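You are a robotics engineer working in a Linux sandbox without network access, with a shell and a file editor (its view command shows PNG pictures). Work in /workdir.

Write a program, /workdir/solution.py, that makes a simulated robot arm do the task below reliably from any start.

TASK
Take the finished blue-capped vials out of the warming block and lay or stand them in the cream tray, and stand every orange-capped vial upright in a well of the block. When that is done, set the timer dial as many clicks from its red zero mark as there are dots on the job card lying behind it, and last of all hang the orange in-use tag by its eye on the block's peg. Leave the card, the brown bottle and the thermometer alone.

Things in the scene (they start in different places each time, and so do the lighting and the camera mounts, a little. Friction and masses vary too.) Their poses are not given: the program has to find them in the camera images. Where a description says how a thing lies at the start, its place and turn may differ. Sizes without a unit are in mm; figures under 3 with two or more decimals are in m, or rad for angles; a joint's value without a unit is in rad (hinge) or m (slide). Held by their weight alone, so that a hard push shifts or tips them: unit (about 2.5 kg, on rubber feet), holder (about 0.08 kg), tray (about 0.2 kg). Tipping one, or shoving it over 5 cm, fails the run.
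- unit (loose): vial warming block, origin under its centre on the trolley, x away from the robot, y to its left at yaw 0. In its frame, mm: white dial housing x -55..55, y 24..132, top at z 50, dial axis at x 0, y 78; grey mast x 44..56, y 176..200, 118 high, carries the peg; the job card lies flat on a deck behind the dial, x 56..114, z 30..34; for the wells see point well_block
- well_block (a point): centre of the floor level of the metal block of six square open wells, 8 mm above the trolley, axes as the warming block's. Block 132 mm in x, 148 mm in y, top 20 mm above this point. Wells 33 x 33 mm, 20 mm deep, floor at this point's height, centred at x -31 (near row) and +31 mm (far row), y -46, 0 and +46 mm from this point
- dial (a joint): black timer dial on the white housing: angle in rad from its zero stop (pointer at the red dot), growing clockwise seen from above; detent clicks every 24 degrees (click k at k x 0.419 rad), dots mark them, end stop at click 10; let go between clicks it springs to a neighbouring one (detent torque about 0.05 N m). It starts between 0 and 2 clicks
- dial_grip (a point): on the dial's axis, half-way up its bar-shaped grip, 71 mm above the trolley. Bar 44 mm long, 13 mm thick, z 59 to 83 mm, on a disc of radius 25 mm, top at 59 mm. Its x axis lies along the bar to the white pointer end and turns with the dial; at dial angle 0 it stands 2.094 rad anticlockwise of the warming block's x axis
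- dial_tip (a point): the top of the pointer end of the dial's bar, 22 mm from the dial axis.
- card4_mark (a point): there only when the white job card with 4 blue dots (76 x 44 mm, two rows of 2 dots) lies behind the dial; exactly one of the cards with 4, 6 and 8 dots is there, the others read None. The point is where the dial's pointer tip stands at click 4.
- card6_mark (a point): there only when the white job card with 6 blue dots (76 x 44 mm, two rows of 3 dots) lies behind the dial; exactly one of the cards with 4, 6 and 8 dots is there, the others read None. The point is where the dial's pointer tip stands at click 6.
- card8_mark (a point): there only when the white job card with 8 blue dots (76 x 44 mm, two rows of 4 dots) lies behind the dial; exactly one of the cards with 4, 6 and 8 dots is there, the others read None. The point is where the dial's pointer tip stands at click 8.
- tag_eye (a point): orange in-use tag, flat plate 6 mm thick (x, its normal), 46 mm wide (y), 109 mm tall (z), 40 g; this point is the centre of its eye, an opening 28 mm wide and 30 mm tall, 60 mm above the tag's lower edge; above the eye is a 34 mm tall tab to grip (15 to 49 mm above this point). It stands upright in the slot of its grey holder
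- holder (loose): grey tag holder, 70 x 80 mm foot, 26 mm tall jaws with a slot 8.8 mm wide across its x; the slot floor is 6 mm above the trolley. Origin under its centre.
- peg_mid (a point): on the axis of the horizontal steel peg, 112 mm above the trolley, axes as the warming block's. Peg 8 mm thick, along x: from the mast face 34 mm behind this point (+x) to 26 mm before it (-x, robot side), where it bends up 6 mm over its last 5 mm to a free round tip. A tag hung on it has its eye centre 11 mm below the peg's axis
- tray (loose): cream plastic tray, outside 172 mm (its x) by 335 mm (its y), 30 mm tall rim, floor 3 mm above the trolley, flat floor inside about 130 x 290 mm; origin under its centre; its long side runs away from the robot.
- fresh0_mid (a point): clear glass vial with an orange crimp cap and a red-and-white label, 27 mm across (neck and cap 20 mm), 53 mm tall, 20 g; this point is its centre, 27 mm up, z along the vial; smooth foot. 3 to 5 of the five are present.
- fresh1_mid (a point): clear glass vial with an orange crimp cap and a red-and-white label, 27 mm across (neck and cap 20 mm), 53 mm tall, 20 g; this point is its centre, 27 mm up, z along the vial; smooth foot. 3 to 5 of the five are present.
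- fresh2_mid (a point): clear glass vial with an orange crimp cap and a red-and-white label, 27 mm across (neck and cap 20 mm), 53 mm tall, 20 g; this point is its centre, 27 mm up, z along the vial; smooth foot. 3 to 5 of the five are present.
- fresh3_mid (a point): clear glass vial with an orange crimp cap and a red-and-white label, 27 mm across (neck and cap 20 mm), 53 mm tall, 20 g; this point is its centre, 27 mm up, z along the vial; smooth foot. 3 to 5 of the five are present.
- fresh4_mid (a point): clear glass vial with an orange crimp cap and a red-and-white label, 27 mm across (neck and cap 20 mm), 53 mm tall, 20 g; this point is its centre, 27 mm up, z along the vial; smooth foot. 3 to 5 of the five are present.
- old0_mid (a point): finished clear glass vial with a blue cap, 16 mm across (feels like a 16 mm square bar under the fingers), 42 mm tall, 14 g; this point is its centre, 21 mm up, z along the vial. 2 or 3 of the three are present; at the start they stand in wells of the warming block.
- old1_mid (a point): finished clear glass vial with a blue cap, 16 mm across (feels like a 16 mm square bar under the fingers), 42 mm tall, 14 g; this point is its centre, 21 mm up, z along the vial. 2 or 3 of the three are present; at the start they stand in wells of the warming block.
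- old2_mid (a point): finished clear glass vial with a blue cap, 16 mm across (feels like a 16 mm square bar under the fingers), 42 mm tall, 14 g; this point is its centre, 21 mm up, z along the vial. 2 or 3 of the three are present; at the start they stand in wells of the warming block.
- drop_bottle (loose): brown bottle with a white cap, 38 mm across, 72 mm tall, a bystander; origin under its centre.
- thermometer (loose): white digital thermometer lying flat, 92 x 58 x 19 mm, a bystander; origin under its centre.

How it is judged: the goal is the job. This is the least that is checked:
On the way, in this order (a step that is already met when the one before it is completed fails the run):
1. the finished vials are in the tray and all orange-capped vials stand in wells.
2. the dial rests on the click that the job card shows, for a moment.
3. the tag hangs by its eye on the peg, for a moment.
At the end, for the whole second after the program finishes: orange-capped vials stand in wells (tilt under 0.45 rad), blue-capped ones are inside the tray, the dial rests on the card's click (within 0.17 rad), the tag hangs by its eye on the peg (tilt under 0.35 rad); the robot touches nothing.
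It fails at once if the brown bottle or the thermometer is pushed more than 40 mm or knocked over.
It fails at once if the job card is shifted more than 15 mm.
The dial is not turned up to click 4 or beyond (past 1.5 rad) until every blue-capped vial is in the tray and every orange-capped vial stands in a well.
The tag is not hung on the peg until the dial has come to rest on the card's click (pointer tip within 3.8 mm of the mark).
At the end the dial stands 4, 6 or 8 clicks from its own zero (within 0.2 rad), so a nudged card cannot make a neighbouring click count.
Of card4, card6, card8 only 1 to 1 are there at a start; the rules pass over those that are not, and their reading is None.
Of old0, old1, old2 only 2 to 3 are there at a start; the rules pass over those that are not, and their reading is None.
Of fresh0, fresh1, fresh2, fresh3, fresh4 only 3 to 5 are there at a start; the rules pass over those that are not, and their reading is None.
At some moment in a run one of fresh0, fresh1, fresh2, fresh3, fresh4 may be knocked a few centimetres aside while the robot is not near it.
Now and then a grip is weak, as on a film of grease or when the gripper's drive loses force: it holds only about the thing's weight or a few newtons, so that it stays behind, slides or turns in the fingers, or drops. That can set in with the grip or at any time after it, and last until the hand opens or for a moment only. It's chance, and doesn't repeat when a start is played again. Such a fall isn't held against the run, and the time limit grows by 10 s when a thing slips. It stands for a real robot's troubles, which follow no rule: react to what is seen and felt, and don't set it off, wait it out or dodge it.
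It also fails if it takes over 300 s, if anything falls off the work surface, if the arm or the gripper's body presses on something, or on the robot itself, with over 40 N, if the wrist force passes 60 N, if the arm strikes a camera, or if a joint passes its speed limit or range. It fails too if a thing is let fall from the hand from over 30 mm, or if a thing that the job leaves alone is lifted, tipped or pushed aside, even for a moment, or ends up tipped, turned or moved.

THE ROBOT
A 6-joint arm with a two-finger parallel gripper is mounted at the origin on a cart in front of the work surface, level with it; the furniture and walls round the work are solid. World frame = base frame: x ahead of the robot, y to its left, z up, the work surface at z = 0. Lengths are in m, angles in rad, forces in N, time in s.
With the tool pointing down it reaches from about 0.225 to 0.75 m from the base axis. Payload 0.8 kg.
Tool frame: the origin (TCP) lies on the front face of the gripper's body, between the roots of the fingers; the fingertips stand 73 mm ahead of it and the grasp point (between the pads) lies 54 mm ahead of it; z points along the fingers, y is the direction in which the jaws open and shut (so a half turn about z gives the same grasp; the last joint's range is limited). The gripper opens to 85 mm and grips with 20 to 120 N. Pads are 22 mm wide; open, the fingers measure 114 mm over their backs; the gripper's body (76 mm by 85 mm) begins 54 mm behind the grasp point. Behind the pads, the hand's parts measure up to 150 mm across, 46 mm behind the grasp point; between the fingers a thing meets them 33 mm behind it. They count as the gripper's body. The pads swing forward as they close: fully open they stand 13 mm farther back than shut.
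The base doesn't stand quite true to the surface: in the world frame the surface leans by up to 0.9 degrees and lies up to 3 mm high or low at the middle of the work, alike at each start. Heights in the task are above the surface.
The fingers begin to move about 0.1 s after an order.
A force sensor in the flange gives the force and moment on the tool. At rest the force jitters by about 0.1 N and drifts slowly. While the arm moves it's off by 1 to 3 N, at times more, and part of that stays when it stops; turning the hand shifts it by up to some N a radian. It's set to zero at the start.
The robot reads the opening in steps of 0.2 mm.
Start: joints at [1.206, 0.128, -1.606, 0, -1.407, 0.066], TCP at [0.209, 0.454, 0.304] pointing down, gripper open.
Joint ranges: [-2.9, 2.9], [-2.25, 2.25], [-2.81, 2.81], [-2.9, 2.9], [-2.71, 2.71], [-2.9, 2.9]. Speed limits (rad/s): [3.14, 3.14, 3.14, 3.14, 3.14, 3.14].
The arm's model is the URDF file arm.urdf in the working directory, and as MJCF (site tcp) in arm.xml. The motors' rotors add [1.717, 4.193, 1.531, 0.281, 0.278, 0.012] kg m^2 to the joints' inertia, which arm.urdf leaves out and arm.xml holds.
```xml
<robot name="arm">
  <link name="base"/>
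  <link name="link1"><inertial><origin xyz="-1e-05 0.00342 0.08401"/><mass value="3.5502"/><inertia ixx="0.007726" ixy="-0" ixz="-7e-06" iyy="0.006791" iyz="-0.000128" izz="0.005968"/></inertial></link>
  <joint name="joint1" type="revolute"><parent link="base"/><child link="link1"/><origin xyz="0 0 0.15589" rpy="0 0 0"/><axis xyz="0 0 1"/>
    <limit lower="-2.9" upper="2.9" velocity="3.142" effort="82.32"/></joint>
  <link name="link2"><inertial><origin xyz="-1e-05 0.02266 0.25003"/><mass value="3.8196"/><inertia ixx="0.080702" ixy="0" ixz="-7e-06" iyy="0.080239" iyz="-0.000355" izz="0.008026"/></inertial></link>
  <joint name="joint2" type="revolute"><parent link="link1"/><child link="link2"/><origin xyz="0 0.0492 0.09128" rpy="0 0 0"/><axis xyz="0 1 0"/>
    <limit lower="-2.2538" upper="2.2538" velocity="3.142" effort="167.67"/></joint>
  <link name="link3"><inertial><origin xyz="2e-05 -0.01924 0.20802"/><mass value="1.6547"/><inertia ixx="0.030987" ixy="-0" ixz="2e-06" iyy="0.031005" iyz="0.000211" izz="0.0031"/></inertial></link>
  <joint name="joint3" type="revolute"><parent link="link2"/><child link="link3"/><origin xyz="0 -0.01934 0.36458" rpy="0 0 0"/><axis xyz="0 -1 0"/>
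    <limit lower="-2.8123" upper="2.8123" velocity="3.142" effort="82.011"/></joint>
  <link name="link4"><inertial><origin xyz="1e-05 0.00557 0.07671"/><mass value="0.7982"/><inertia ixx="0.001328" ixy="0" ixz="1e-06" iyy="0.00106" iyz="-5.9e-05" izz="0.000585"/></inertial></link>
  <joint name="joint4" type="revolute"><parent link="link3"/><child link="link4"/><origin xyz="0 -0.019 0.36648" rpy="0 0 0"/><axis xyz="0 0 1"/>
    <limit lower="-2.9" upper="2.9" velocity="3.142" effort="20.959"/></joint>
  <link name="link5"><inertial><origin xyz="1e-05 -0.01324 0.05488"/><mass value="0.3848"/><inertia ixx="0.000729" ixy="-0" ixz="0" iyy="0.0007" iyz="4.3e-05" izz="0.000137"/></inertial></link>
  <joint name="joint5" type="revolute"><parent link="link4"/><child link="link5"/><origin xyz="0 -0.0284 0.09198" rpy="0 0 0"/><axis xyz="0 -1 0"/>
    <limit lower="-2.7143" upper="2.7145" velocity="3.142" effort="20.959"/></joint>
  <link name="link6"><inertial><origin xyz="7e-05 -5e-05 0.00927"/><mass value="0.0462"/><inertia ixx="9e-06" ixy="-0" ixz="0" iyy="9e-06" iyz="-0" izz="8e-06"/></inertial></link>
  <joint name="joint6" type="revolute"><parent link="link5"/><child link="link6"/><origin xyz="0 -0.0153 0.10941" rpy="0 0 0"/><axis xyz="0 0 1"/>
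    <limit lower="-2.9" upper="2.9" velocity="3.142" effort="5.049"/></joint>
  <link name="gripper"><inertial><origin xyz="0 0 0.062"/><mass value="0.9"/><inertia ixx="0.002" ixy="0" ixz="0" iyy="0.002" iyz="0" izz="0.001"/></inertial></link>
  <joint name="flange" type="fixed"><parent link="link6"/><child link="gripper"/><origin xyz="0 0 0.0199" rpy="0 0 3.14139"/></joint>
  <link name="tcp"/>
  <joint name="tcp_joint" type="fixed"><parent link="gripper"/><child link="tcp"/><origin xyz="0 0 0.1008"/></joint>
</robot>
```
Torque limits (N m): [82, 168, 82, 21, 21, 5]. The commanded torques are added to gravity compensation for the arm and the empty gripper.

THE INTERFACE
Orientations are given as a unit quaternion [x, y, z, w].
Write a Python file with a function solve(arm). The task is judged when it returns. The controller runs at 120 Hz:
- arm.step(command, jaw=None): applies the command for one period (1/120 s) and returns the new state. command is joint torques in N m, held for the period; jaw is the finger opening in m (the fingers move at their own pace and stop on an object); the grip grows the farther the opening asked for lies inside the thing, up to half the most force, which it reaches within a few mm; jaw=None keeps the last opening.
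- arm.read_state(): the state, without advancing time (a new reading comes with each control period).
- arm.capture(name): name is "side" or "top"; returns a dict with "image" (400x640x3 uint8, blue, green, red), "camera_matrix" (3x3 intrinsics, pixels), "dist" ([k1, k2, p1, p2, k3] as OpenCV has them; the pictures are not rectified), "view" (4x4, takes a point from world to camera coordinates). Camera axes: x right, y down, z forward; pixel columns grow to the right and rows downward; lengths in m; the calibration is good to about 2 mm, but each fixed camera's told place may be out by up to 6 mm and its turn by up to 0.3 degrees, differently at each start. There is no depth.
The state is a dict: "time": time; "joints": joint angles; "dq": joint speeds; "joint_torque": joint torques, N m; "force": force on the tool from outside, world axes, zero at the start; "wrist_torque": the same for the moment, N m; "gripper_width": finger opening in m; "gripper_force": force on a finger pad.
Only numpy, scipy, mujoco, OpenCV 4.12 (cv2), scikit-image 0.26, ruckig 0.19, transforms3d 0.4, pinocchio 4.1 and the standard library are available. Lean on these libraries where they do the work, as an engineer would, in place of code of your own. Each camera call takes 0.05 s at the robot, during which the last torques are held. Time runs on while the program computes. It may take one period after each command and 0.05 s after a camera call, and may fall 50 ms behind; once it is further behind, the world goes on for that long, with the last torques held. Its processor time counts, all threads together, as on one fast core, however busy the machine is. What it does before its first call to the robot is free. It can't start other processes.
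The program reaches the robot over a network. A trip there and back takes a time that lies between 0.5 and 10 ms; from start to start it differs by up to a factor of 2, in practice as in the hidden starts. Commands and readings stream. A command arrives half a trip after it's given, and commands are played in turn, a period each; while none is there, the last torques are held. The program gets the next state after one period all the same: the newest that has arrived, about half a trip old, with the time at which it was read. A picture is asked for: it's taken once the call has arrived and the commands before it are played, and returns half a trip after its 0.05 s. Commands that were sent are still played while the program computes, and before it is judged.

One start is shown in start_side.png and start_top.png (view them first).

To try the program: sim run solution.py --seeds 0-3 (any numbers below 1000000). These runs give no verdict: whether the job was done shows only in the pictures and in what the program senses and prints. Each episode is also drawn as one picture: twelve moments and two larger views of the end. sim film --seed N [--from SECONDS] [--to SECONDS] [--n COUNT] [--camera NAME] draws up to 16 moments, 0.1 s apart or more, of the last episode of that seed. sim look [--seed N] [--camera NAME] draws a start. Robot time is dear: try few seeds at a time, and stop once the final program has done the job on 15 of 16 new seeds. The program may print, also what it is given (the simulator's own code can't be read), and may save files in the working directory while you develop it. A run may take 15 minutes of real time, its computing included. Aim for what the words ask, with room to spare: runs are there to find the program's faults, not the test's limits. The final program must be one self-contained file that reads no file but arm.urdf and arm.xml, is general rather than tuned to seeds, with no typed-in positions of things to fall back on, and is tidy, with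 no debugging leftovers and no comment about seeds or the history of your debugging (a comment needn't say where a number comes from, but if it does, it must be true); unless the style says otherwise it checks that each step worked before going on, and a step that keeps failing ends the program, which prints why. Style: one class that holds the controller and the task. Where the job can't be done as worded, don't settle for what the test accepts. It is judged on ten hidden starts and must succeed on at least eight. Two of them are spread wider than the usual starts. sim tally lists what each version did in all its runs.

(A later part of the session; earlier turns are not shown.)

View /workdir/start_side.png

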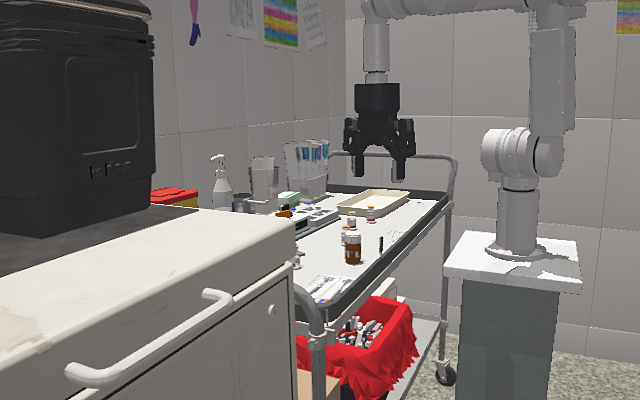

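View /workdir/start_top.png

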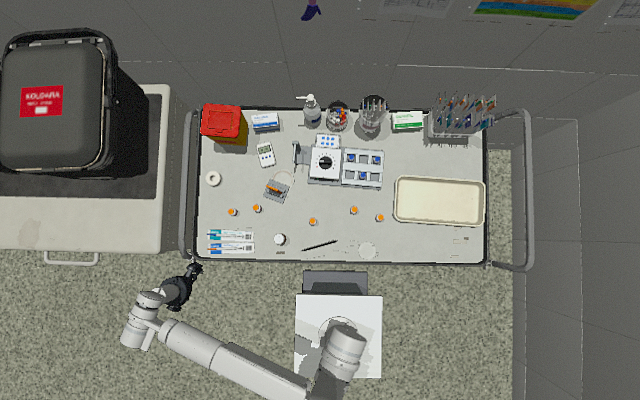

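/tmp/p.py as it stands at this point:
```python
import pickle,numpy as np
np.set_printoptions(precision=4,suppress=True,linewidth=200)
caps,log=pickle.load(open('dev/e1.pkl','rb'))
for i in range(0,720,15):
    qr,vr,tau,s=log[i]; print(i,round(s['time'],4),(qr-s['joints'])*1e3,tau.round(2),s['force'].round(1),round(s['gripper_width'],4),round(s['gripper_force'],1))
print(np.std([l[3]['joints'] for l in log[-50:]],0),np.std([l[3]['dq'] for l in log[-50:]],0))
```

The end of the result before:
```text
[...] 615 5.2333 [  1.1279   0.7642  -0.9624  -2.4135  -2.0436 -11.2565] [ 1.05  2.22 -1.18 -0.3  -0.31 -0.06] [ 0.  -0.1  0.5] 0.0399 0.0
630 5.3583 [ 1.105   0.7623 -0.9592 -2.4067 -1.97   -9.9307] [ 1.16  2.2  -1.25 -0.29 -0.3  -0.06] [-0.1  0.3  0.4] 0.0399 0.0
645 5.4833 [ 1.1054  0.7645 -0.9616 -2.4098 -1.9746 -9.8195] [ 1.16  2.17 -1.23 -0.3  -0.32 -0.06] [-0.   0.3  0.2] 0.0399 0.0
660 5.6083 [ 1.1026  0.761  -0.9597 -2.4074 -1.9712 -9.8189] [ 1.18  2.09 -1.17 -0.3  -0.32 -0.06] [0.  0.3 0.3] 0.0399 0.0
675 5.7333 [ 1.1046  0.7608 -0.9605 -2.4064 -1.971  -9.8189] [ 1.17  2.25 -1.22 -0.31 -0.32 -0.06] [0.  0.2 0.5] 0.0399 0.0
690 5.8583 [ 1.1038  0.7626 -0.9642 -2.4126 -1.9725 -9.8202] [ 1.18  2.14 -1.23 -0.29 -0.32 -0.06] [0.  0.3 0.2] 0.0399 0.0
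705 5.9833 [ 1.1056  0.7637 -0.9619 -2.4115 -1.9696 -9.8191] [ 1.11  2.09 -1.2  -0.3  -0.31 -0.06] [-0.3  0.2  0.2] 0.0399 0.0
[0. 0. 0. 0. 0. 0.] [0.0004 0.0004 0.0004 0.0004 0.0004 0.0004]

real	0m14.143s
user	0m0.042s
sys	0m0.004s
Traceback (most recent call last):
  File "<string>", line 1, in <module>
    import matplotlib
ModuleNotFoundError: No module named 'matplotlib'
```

```bash
cd /workdir; cat > /tmp/p.py <<'E'
import pickle,numpy as np,mujoco
from scipy.signal import savgol_filter as sg
np.set_printoptions(precision=4,suppress=True,linewidth=200)
caps,log=pickle.load(open('dev/e1.pkl','rb'))
m=mujoco.MjModel.from_xml_path('arm.xml'); m.opt.gravity[:]=0; d=mujoco.MjData(m)
q=np.array([l[3]['joints'] for l in log]);v=np.array([l[3]['dq'] for l in log]);tau=np.array([l[2] for l in log])
print(np.diff([l[3]['time'] for l in log])[:20], np.std(q[-50:],0)*1e6)
a=sg(v,9,2,deriv=1,delta=1/120,axis=0); I=[]
for i in range(len(q)):
    d.qpos[:]=q[i];d.qvel[:]=v[i];d.qacc[:]=a[i];mujoco.mj_inverse(m,d);I.append(d.qfrc_inverse.copy())
I=np.array(I)
for lag in (0,1,2,3):
  for j in range(6):
    r=sg(np.roll(tau[:,j],lag),9,2)-I[:,j]; k=(abs(v[:,j])>0.03)&(np.arange(len(q))>10)
    A=np.c_[np.sign(v[k,j]),v[k,j],np.ones(k.sum()),a[k,j]]; c=np.linalg.lstsq(A,r[k],rcond=None)[0]; print(lag,j,c,np.std(r[k]-A@c))
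import cv2
cv2.imwrite('/tmp/a.png',cv2.resize(caps['top']['image'][135:225,230:400],None,fx=10,fy=10,interpolation=cv2.INTER_NEAREST))
print(abs(caps['top']['image'].astype(int)-cv2.imread('pics/look_2.png')).mean())
E
python /tmp/p.py
```

View /tmp/a.png

View /workdir/pics/film_2_0.png

```text
[0.0084 0.0083 0.0083 0.0084 0.0083 0.0083 0.0084 0.0083 0.0083 0.0084 0.0083 0.0083 0.0084 0.0083 0.0083 0.0084 0.0083 0.0083 0.0084 0.0083] [1.4859 1.2914 1.3754 1.9251 1.3089 1.6988]
0 0 [ 1.0508  1.3356 -0.0073 -0.0033] 0.19044868133182952
0 1 [ 2.1407  3.1303 -0.0053  0.0088] 0.09506018808631131
0 2 [ 1.181   1.5904  0.0039 -0.0038] 0.07523365805721298
0 3 [ 0.2864  0.2749  0.0021 -0.0016] 0.022159221636717668
0 4 [ 0.3007  0.2939  0.0013 -0.0052] 0.03469484127606579
0 5 [ 0.0615  0.1092 -0.0001 -0.0006] 0.0039054181081447817
1 0 [ 0.8355  2.3168 -0.0004 -0.0373] 0.3118559126099958
1 1 [ 1.9765  5.5989 -0.0037 -0.0623] 0.13529403573074997
1 2 [ 1.0787  2.7769  0.0016 -0.043 ] 0.1141670318910303
1 3 [ 0.2584  0.3763  0.0019 -0.0067] 0.038563689554809946
1 4 [ 0.2596  0.4443  0.0001 -0.0117] 0.05910973759174822
1 5 [ 0.0577  0.1159 -0.0001 -0.0017] 0.006692420896860193
2 0 [ 0.6191  3.2921  0.0137 -0.0882] 0.44540512948201577
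2 1 [ 1.788   8.2156 -0.0012 -0.1692] 0.2478622303590875
2 2 [ 0.9697  3.9905 -0.0033 -0.1041] 0.17943309360495874
2 3 [ 0.2294  0.4784  0.0007 -0.0139] 0.057038644375694426
2 4 [ 0.2174  0.5951 -0.0022 -0.0209] 0.08534218330592765
2 5 [ 0.0533  0.1229 -0.0001 -0.003 ] 0.01017948645853604
3 0 [ 0.3979  4.2667  0.0304 -0.1518] 0.5758179498669846
3 1 [ 1.5828 10.9201  0.0051 -0.3209] 0.392002540880252
3 2 [ 0.8476  5.2642 -0.0089 -0.1814] 0.26818122830533325
3 3 [ 0.1982  0.5831 -0.0008 -0.0227] 0.07731864648577269
3 4 [ 0.1738  0.7468 -0.0048 -0.032 ] 0.11102673051785322
3 5 [ 0.0487  0.1298 -0.0001 -0.0043] 0.013493273661258808
0.0
```

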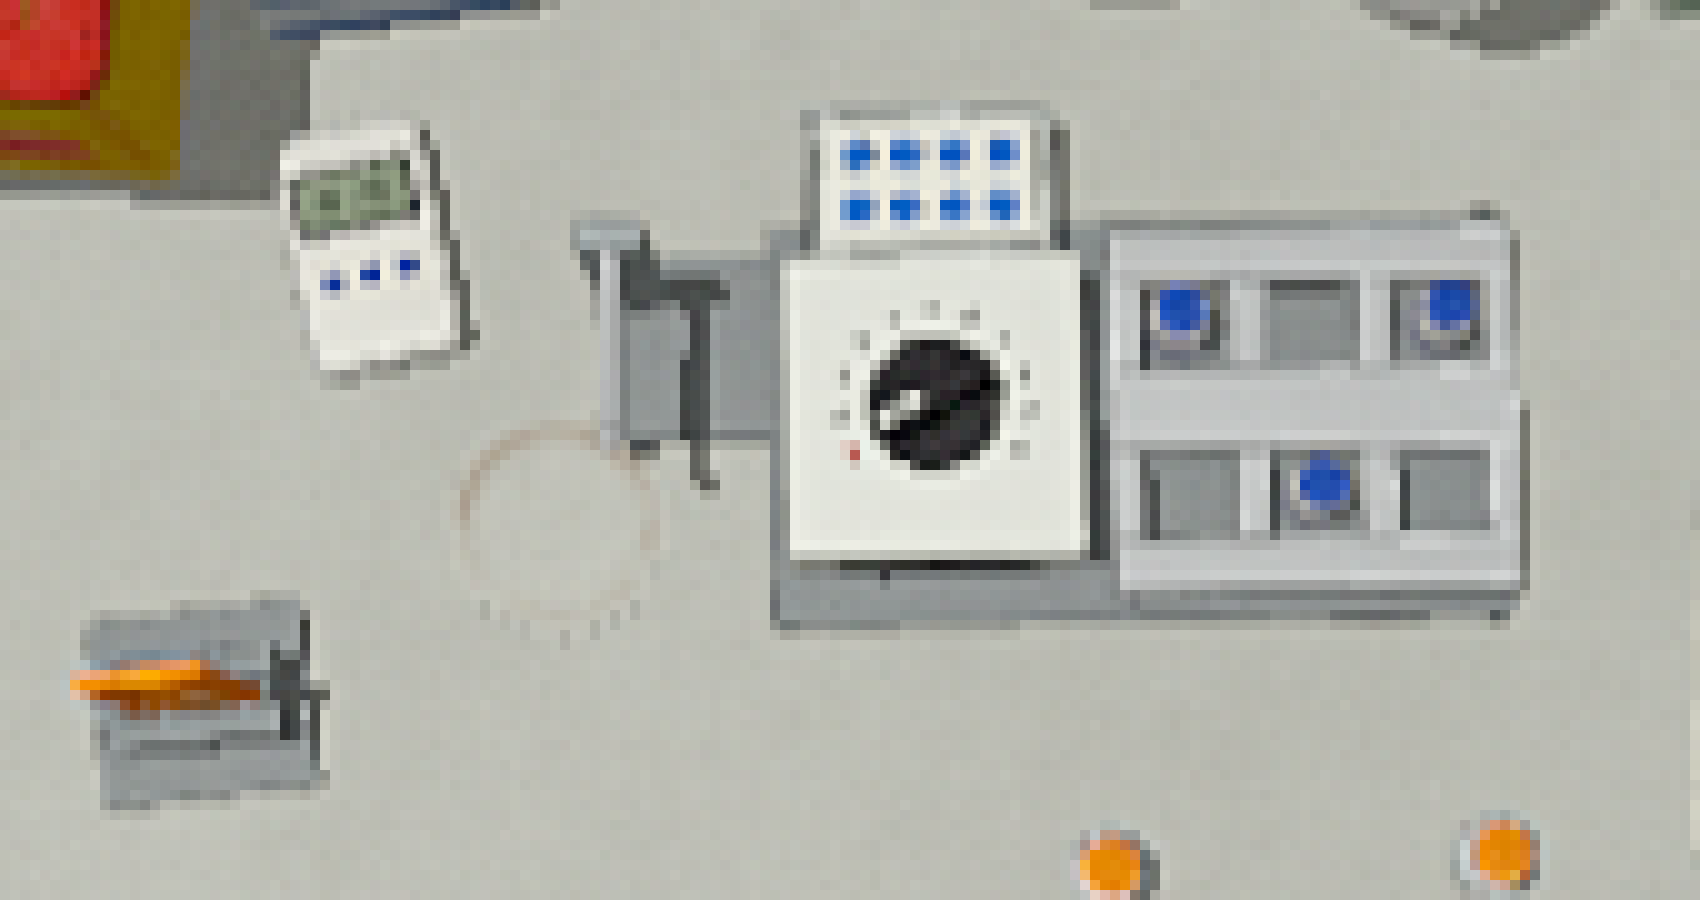

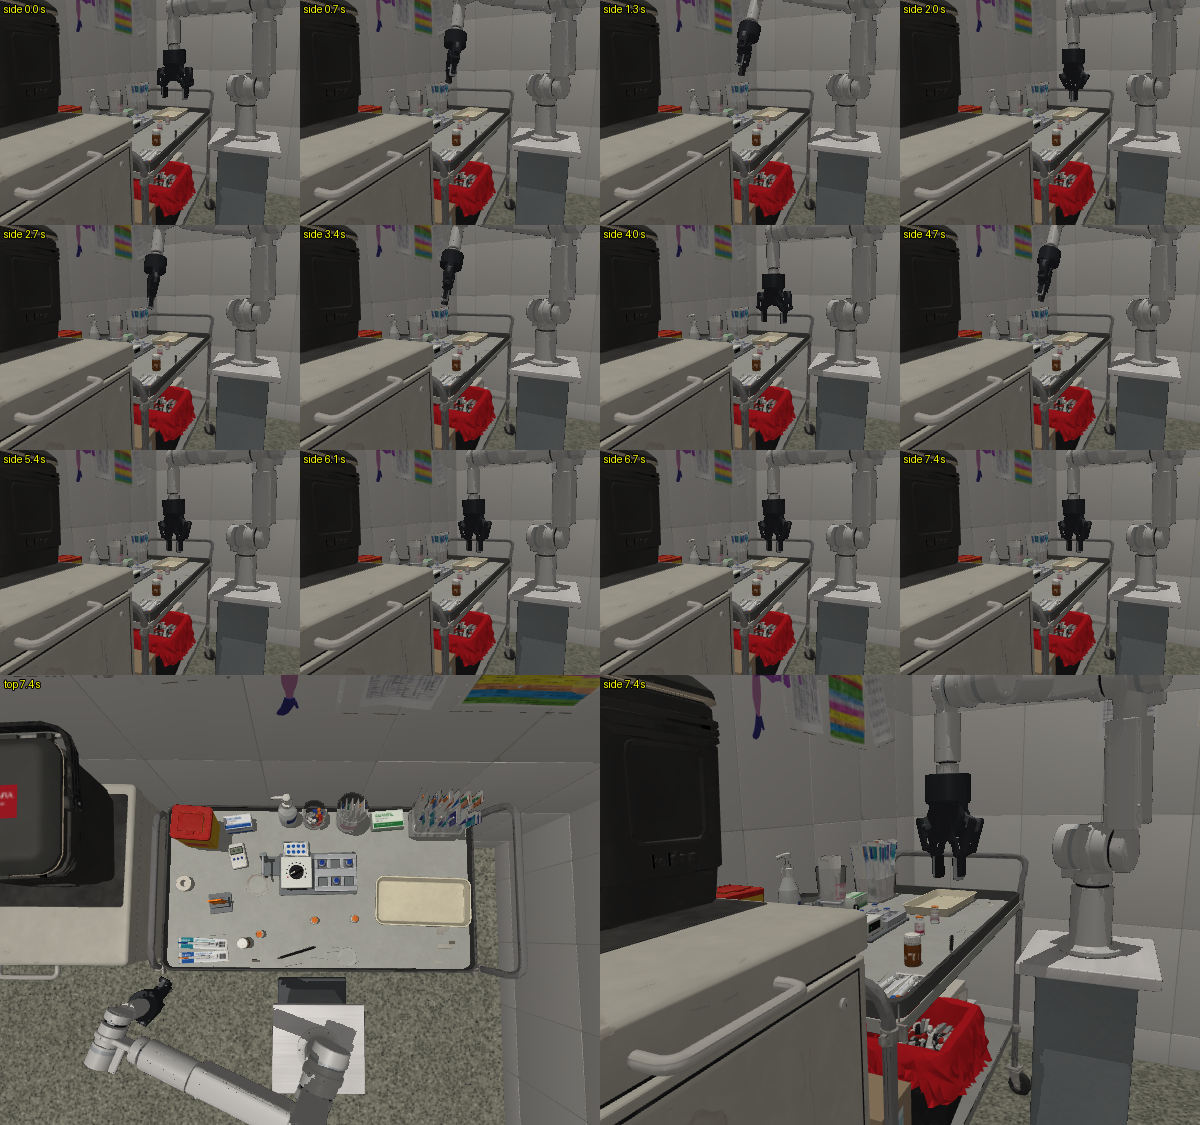

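```bash
cd /workdir; mkdir -p dev/caps; cat > dev/e2.py <<'E'
import pickle,os
def solve(arm):
    caps={n:arm.capture(n) for n in('top','side')}
    h=int(caps['top']['image'].astype('int64').sum())
    pickle.dump(caps,open(f'dev/caps/{h}.pkl','wb'))
E
time sim run dev/e2.py --seeds 0-23 | tail -3; cat > /tmp/p.py <<'E'
import pickle,glob,cv2,numpy as np,os
np.set_printoptions(precision=3,suppress=True,linewidth=200)
L=[cv2.imread(f'pics/look_{i+2}.png') for i in range(24)]
for f in glob.glob('dev/caps/[0-9]*.pkl'):
    c=pickle.load(open(f,'rb')); i=np.argmin([abs(c['top']['image'].astype(int)-l).mean() for l in L]); os.rename(f,f'dev/caps/s{i}.pkl')
    print(i,np.linalg.inv(c['top']['view'])[:3,3],c['top']['camera_matrix'][[0,0,1],[0,2,2]],c['top']['dist'][0],np.linalg.inv(c['side']['view'])[:3,3])
E
python /tmp/p.py
```

```text
seed 23: ran (1.4 s)
  peaks (forces smoothed over 0.04 s; joint_speed as a share of its limit): {'wrist_N': 0.02, 'joint_speed': 0.0}
24 run
16 [0.353 0.051 1.425] [382.183 326.379 201.924] -0.056762314810898336 [-0.018  1.223  0.374]
4 [0.381 0.056 1.393] [382.183 326.379 201.924] -0.056762314810898336 [-0.046  1.238  0.38 ]
7 [0.38  0.067 1.393] [382.183 326.379 201.924] -0.056762314810898336 [-0.05   1.213  0.35 ]
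10 [0.368 0.053 1.427] [382.183 326.379 201.924] -0.056762314810898336 [-0.037  1.252  0.356]
17 [0.376 0.064 1.392] [382.183 326.379 201.924] -0.056762314810898336 [-0.042  1.212  0.375]
19 [0.36  0.047 1.422] [382.183 326.379 201.924] -0.056762314810898336 [-0.044  1.246  0.359]
13 [0.379 0.042 1.403] [382.183 326.379 201.924] -0.056762314810898336 [-0.025  1.214  0.36 ]
8 [0.354 0.063 1.415] [382.183 326.379 201.924] -0.056762314810898336 [-0.024  1.24   0.373]
2 [0.365 0.05  1.425] [382.183 326.379 201.924] -0.056762314810898336 [-0.029  1.232  0.374]
1 [0.379 0.058 1.396] [382.183 326.379 201.924] -0.056762314810898336 [-0.035  1.237  0.379]
20 [0.385 0.063 1.421] [382.183 326.379 201.924] -0.056762314810898336 [-0.034  1.218  0.388]
3 [0.38 0.05 1.42] [382.183 326.379 201.924] -0.056762314810898336 [-0.052  1.229  0.371]
11 [0.356 0.055 1.394] [382.183 326.379 201.924] -0.056762314810898336 [-0.047  1.229  0.361]
5 [0.355 0.056 1.423] [382.183 326.379 201.924] -0.056762314810898336 [-0.024  1.227  0.365]
14 [0.355 0.052 1.394] [382.183 326.379 201.924] -0.056762314810898336 [-0.019  1.246  0.36 ]
0 [0.379 0.069 1.401] [382.183 326.379 201.924] -0.056762314810898336 [-0.052  1.232  0.356]
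22 [0.381 0.049 1.43 ] [382.183 326.379 201.924] -0.056762314810898336 [-0.046  1.213  0.365]
18 [0.35  0.044 1.419] [382.183 326.379 201.924] -0.056762314810898336 [-0.047  1.23   0.39 ]
15 [0.359 0.041 1.393] [382.183 326.379 201.924] -0.056762314810898336 [-0.02   1.215  0.374]
21 [0.378 0.046 1.431] [382.183 326.379 201.924] -0.056762314810898336 [-0.033  1.244  0.347]
12 [0.36  0.049 1.426] [382.183 326.379 201.924] -0.056762314810898336 [-0.029  1.22   0.376]
6 [0.363 0.038 1.424] [382.183 326.379 201.924] -0.056762314810898336 [-0.049  1.227  0.38 ]
9 [0.353 0.052 1.42 ] [382.183 326.379 201.924] -0.056762314810898336 [-0.033  1.212  0.363]
23 [0.362 0.057 1.423] [382.183 326.379 201.924] -0.056762314810898336 [-0.039  1.23   0.366]

real	0m23.653s
user	0m0.041s
sys	0m0.012s
```

```bash
cd /workdir; cat > dev/u.py <<'E'
import pickle,cv2,numpy as np
np.set_printoptions(precision=4,suppress=True,linewidth=200)
def load(i): return pickle.load(open(f'/workdir/dev/caps/s{i}.pkl','rb'))
def proj(c,P):
    P=np.asarray(P,float); X=P@c['view'][:3,:3].T+c['view'][:3,3]; x=X[...,:2]/X[...,2:]; r=(x*x).sum(-1,keepdims=True)
    return x*(1+c['dist'][0]*r)*c['camera_matrix'][0,0]+c['camera_matrix'][:2,2]
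def ortho(c,x0,x1,y0,y1,z,res):
    X,Y=np.meshgrid(np.arange(x1,x0,-res),np.arange(y1,y0,-res),indexing='ij')
    uv=proj(c,np.stack([X,Y,X*0+z],-1)).astype('f4'); return cv2.remap(c['image'],uv,None,cv2.INTER_CUBIC)
E
cat > /tmp/p.py <<'E'
import sys;sys.path.insert(0,'dev')
from u import *
acc=np.mean([ortho(load(i)['top'],.1,.9,-.65,.65,0,.0008) for i in range(24)],0).astype('u1')
for x in np.arange(.1,.9,.1):
    r=int((.9-x)/.0008);cv2.line(acc,(0,r),(30,r),(0,0,255));cv2.putText(acc,f'{x:.1f}',(30,r),0,.5,(0,255,255))
for y in np.arange(-.6,.65,.1):
    r=int((.65-y)/.0008);cv2.line(acc,(r,0),(r,30),(0,0,255));cv2.putText(acc,f'{y:.1f}',(r,40),0,.5,(0,255,255))
cv2.imwrite('/tmp/a.png',acc)
cv2.imwrite('/tmp/b.png',np.vstack([np.hstack([ortho(load(i)['top'],.4,.72,-.15,.45,0.03,.0006) for i in r]) for r in((11,20),(23,8),(22,2))]))
E
python /tmp/p.py
```

View /tmp/a.png

View /tmp/b.png

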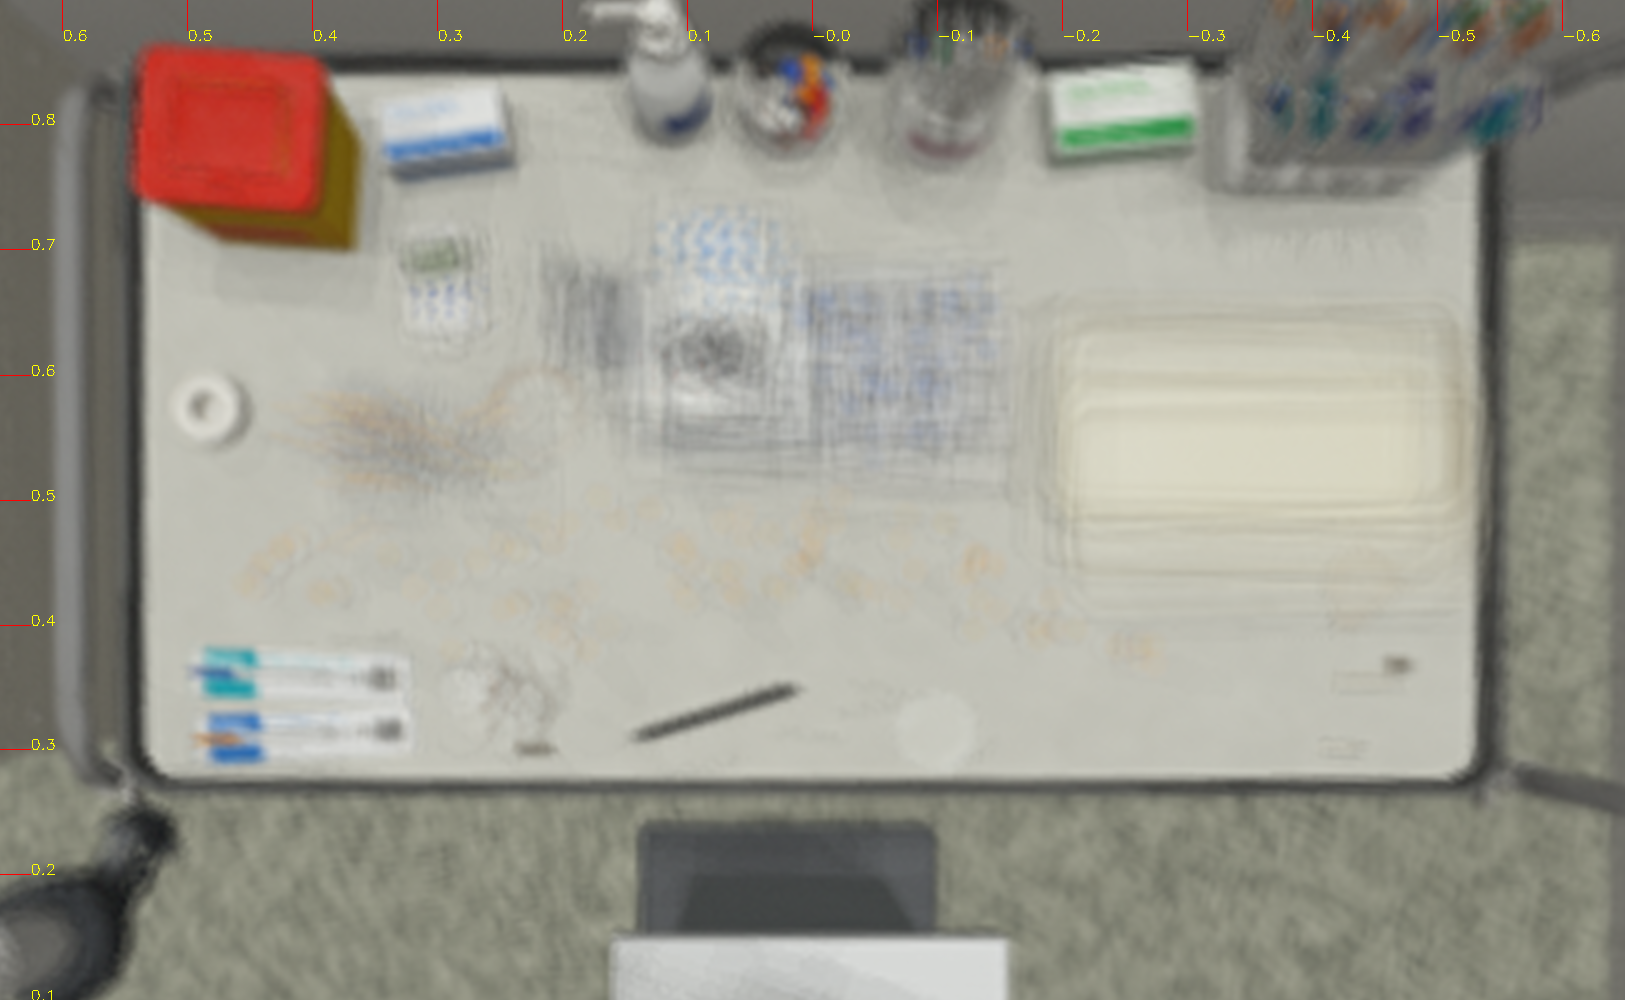

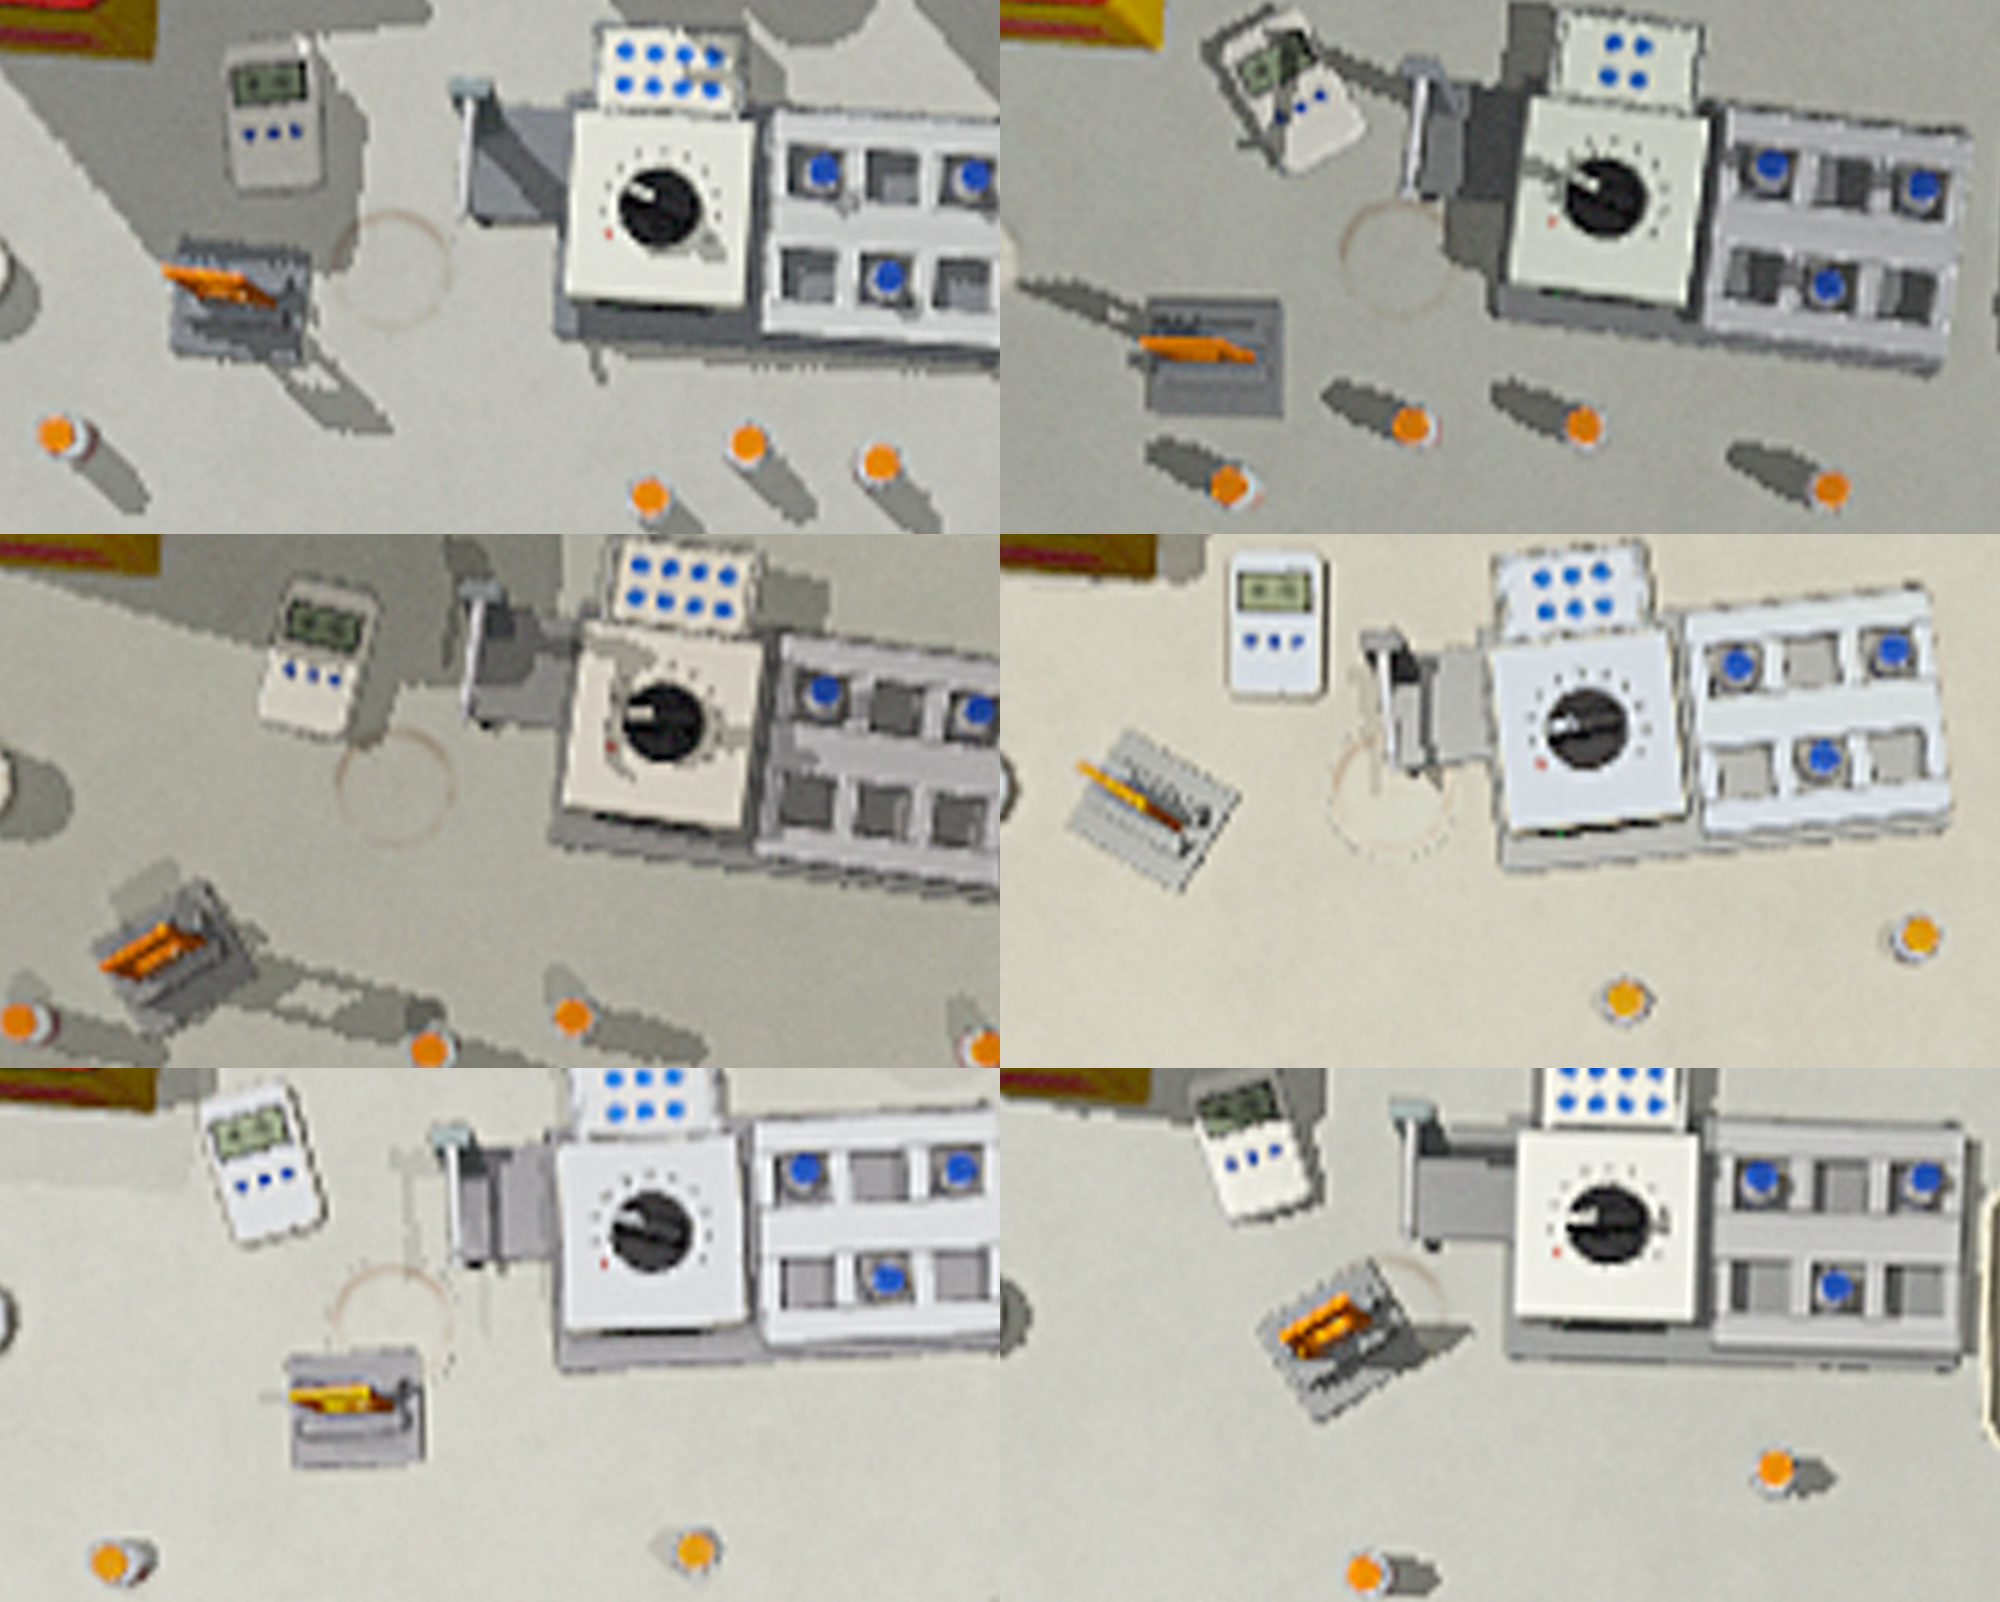

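```bash
cd /workdir; cat > /tmp/p.py <<'E'
import sys;sys.path.insert(0,'dev')
from u import *
from scipy.ndimage import map_coordinates as mc
from scipy.optimize import minimize
def rect(x0,x1,y0,y1,z,sg):
    P=[];N=[]
    for x,n in((x0,-1),(x1,1)):
        for y in np.arange(y0+4,y1-3,3): P.append((x,y,z));N.append((n*sg,0,0))
    for y,n in((y0,-1),(y1,1)):
        for x in np.arange(x0+4,x1-3,3): P.append((x,y,z));N.append((0,n*sg,0))
    return np.array(P)/1e3,np.array(N,float)
def model(by):
    L=[rect(-55,55,24,132,50,1),rect(-66,66,by-74,by+74,28,1)]+[rect(x-16.5,x+16.5,by+y-16.5,by+y+16.5,28,-1) for x in(-31,31) for y in(-46,0,46)]
    return np.vstack([l[0] for l in L]),np.vstack([l[1] for l in L])
def Rz(a): return np.array([[np.cos(a),-np.sin(a),0],[np.sin(a),np.cos(a),0],[0,0,1]])
T=[];TH=[]
for i in range(24):
    c=load(i)['top']; g=cv2.cvtColor(c['image'],6).astype('f4')
    o=cv2.cvtColor(ortho(c,.3,.8,-.5,.5,.06,.002),6).astype('f4')
    r=np.hypot(*np.mgrid[-24:25,-24:25]); k=(r>15)*(r<24)/((r>15)*(r<24)).sum()-(r<12)/(r<12).sum()
    a,b=np.unravel_index(cv2.filter2D(o,-1,k).argmax(),o.shape); dial=np.array([.8-a*.002,.5-b*.002,0])
    def sc(p):
        P,N=model(p[3]) if len(p)>3 else M0
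        R=Rz(p[2]/150); W=(P-[0,.078,0])@R.T+dial+[p[0]/1e3,p[1]/1e3,0]; n=N@R.T*.002
        f=lambda X:mc(g,proj(c,X).T[::-1],order=1)
        return -np.tanh((f(W-n)-f(W+n))/60).mean()
    M0=model(-58)
    y=min(np.arange(-90,90,3),key=lambda y:sc([0,0,y]))
    x0=np.array([0,0,y,-58.]);r=minimize(sc,x0,method='Nelder-Mead',options=dict(initial_simplex=np.vstack([x0,x0+2*np.eye(4)]),xatol=.05,fatol=1e-4))
    print(i,dial,r.x,r.fun)
    X,Y=np.meshgrid(np.arange(.13,-.1,-.0004),np.arange(.23,-.16,-.0004),indexing='ij')
    W=np.stack([X,Y-.078,X*0+.028],-1)@Rz(r.x[2]/150).T+dial+[r.x[0]/1e3,r.x[1]/1e3,0]
    T.append(cv2.remap(c['image'],proj(c,W).astype('f4'),None,cv2.INTER_CUBIC))
cv2.imwrite('/tmp/a.png',np.mean(T,0).astype('u1'))
E
python /tmp/p.py
```

View /tmp/a.png

```text
0 [0.61 0.08 0.  ] [  0.6791   0.1112   4.3096 -59.2595] -0.6888486742973328
1 [0.612 0.08  0.   ] [  0.42    -0.7875  12.6237 -60.1628] -0.6414067149162292
2 [0.62  0.084 0.   ] [  2.3151   1.3333  -3.1447 -60.1047] -0.7479545474052429
3 [0.57  0.044 0.   ] [  1.8046  -1.0302   5.5801 -53.7552] -0.33307820558547974
4 [0.574 0.058 0.   ] [  2.2848  -0.1763  -4.3449 -59.6213] -0.6533785462379456
5 [0.616 0.058 0.   ] [  0.3195   0.8803  -1.5068 -60.2896] -0.679444432258606
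6 [0.624 0.09  0.   ] [  0.654    1.121  -13.4891 -60.6508] -0.577583909034729
7 [0.628 0.062 0.   ] [  0.0022  -1.2277   7.2304 -60.4421] -0.6264084577560425
8 [0.598 0.098 0.   ] [  1.0435  -0.4572  16.0307 -60.447 ] -0.6289479732513428
9 [0.618 0.104 0.   ] [  0.9786   0.3349 -20.9073 -60.1735] -0.5997593402862549
10 [0.612 0.104 0.   ] [  0.82     0.158  -16.3291 -60.1332] -0.5705551505088806
11 [0.59  0.054 0.   ] [  1.0778   0.623   -8.7958 -60.3004] -0.7980481386184692
12 [0.594 0.062 0.   ] [  1.2213  -1.1985   6.1138 -59.2852] -0.7333863973617554
13 [0.604 0.068 0.   ] [  0.6065   0.7413 -12.5268 -60.6689] -0.6500141024589539
14 [0.604 0.08  0.   ] [  0.3383  -1.0184   2.5024 -60.3134] -0.6550416350364685
15 [0.604 0.05  0.   ] [  0.658   -0.2634   7.8043 -59.5225] -0.6039990186691284
16 [0.564 0.088 0.   ] [  0.9465   0.125   -9.7819 -60.3184] -0.6735891699790955
17 [0.58  0.054 0.   ] [  0.4182  -0.1554  20.7756 -60.3266] -0.6191182732582092
18 [0.614 0.096 0.   ] [  0.7429   0.6836   7.5988 -60.1015] -0.5300871133804321
19 [0.6   0.094 0.   ] [  0.2489  -0.7842 -22.6196 -59.7676] -0.6477605104446411
20 [0.596 0.086 0.   ] [  0.4771  -1.0343 -18.215  -59.9773] -0.6951530575752258
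21 [0.612 0.05  0.   ] [  0.7739  -0.793    2.4854 -60.5837] -0.6141671538352966
22 [0.616 0.058 0.   ] [  1.5796   1.1113   8.2618 -60.3138] -0.7102946639060974
23 [0.602 0.052 0.   ] [  0.1164   0.7898 -19.2084 -60.2787] -0.7114251255989075
```

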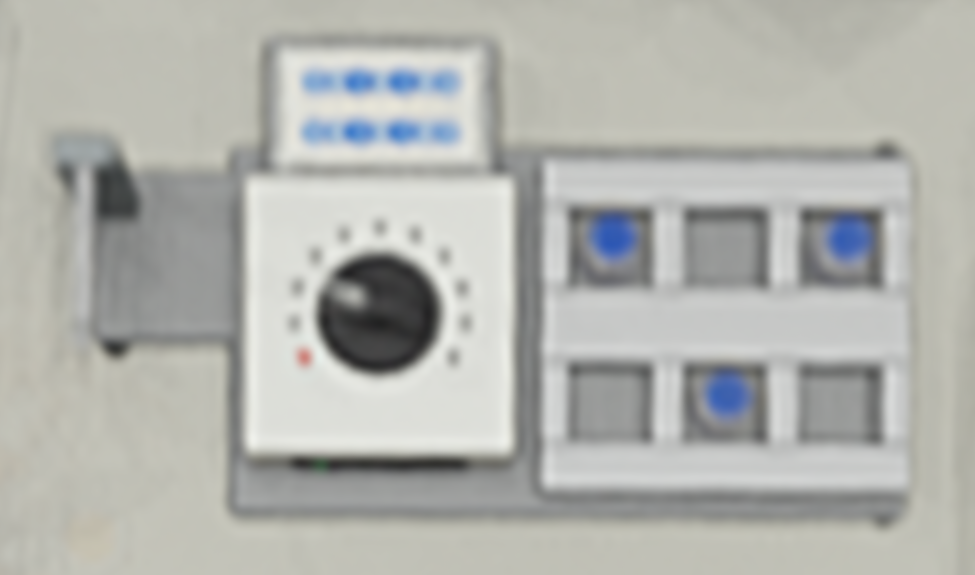

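```bash
cd /workdir; cat > /tmp/p.py <<'E'
import sys;sys.path.insert(0,'dev')
from u import *
A=np.vstack([np.hstack([ortho(load(i)['top'],.28,.42,.18,.34,0.072,.0007) for i in range(r*8,r*8+8)]) for r in range(3)])
B=np.vstack([np.hstack([ortho(load(i)['top'],.4,.68,-.56,-.12,0.02,.00145) for i in range(r*6,r*6+6)]) for r in range(4)])
w=min(A.shape[1],B.shape[1]);cv2.imwrite('/tmp/a.png',np.vstack([A[:,:w],B[:,:w]]))
E
python /tmp/p.py
```

View /tmp/a.png

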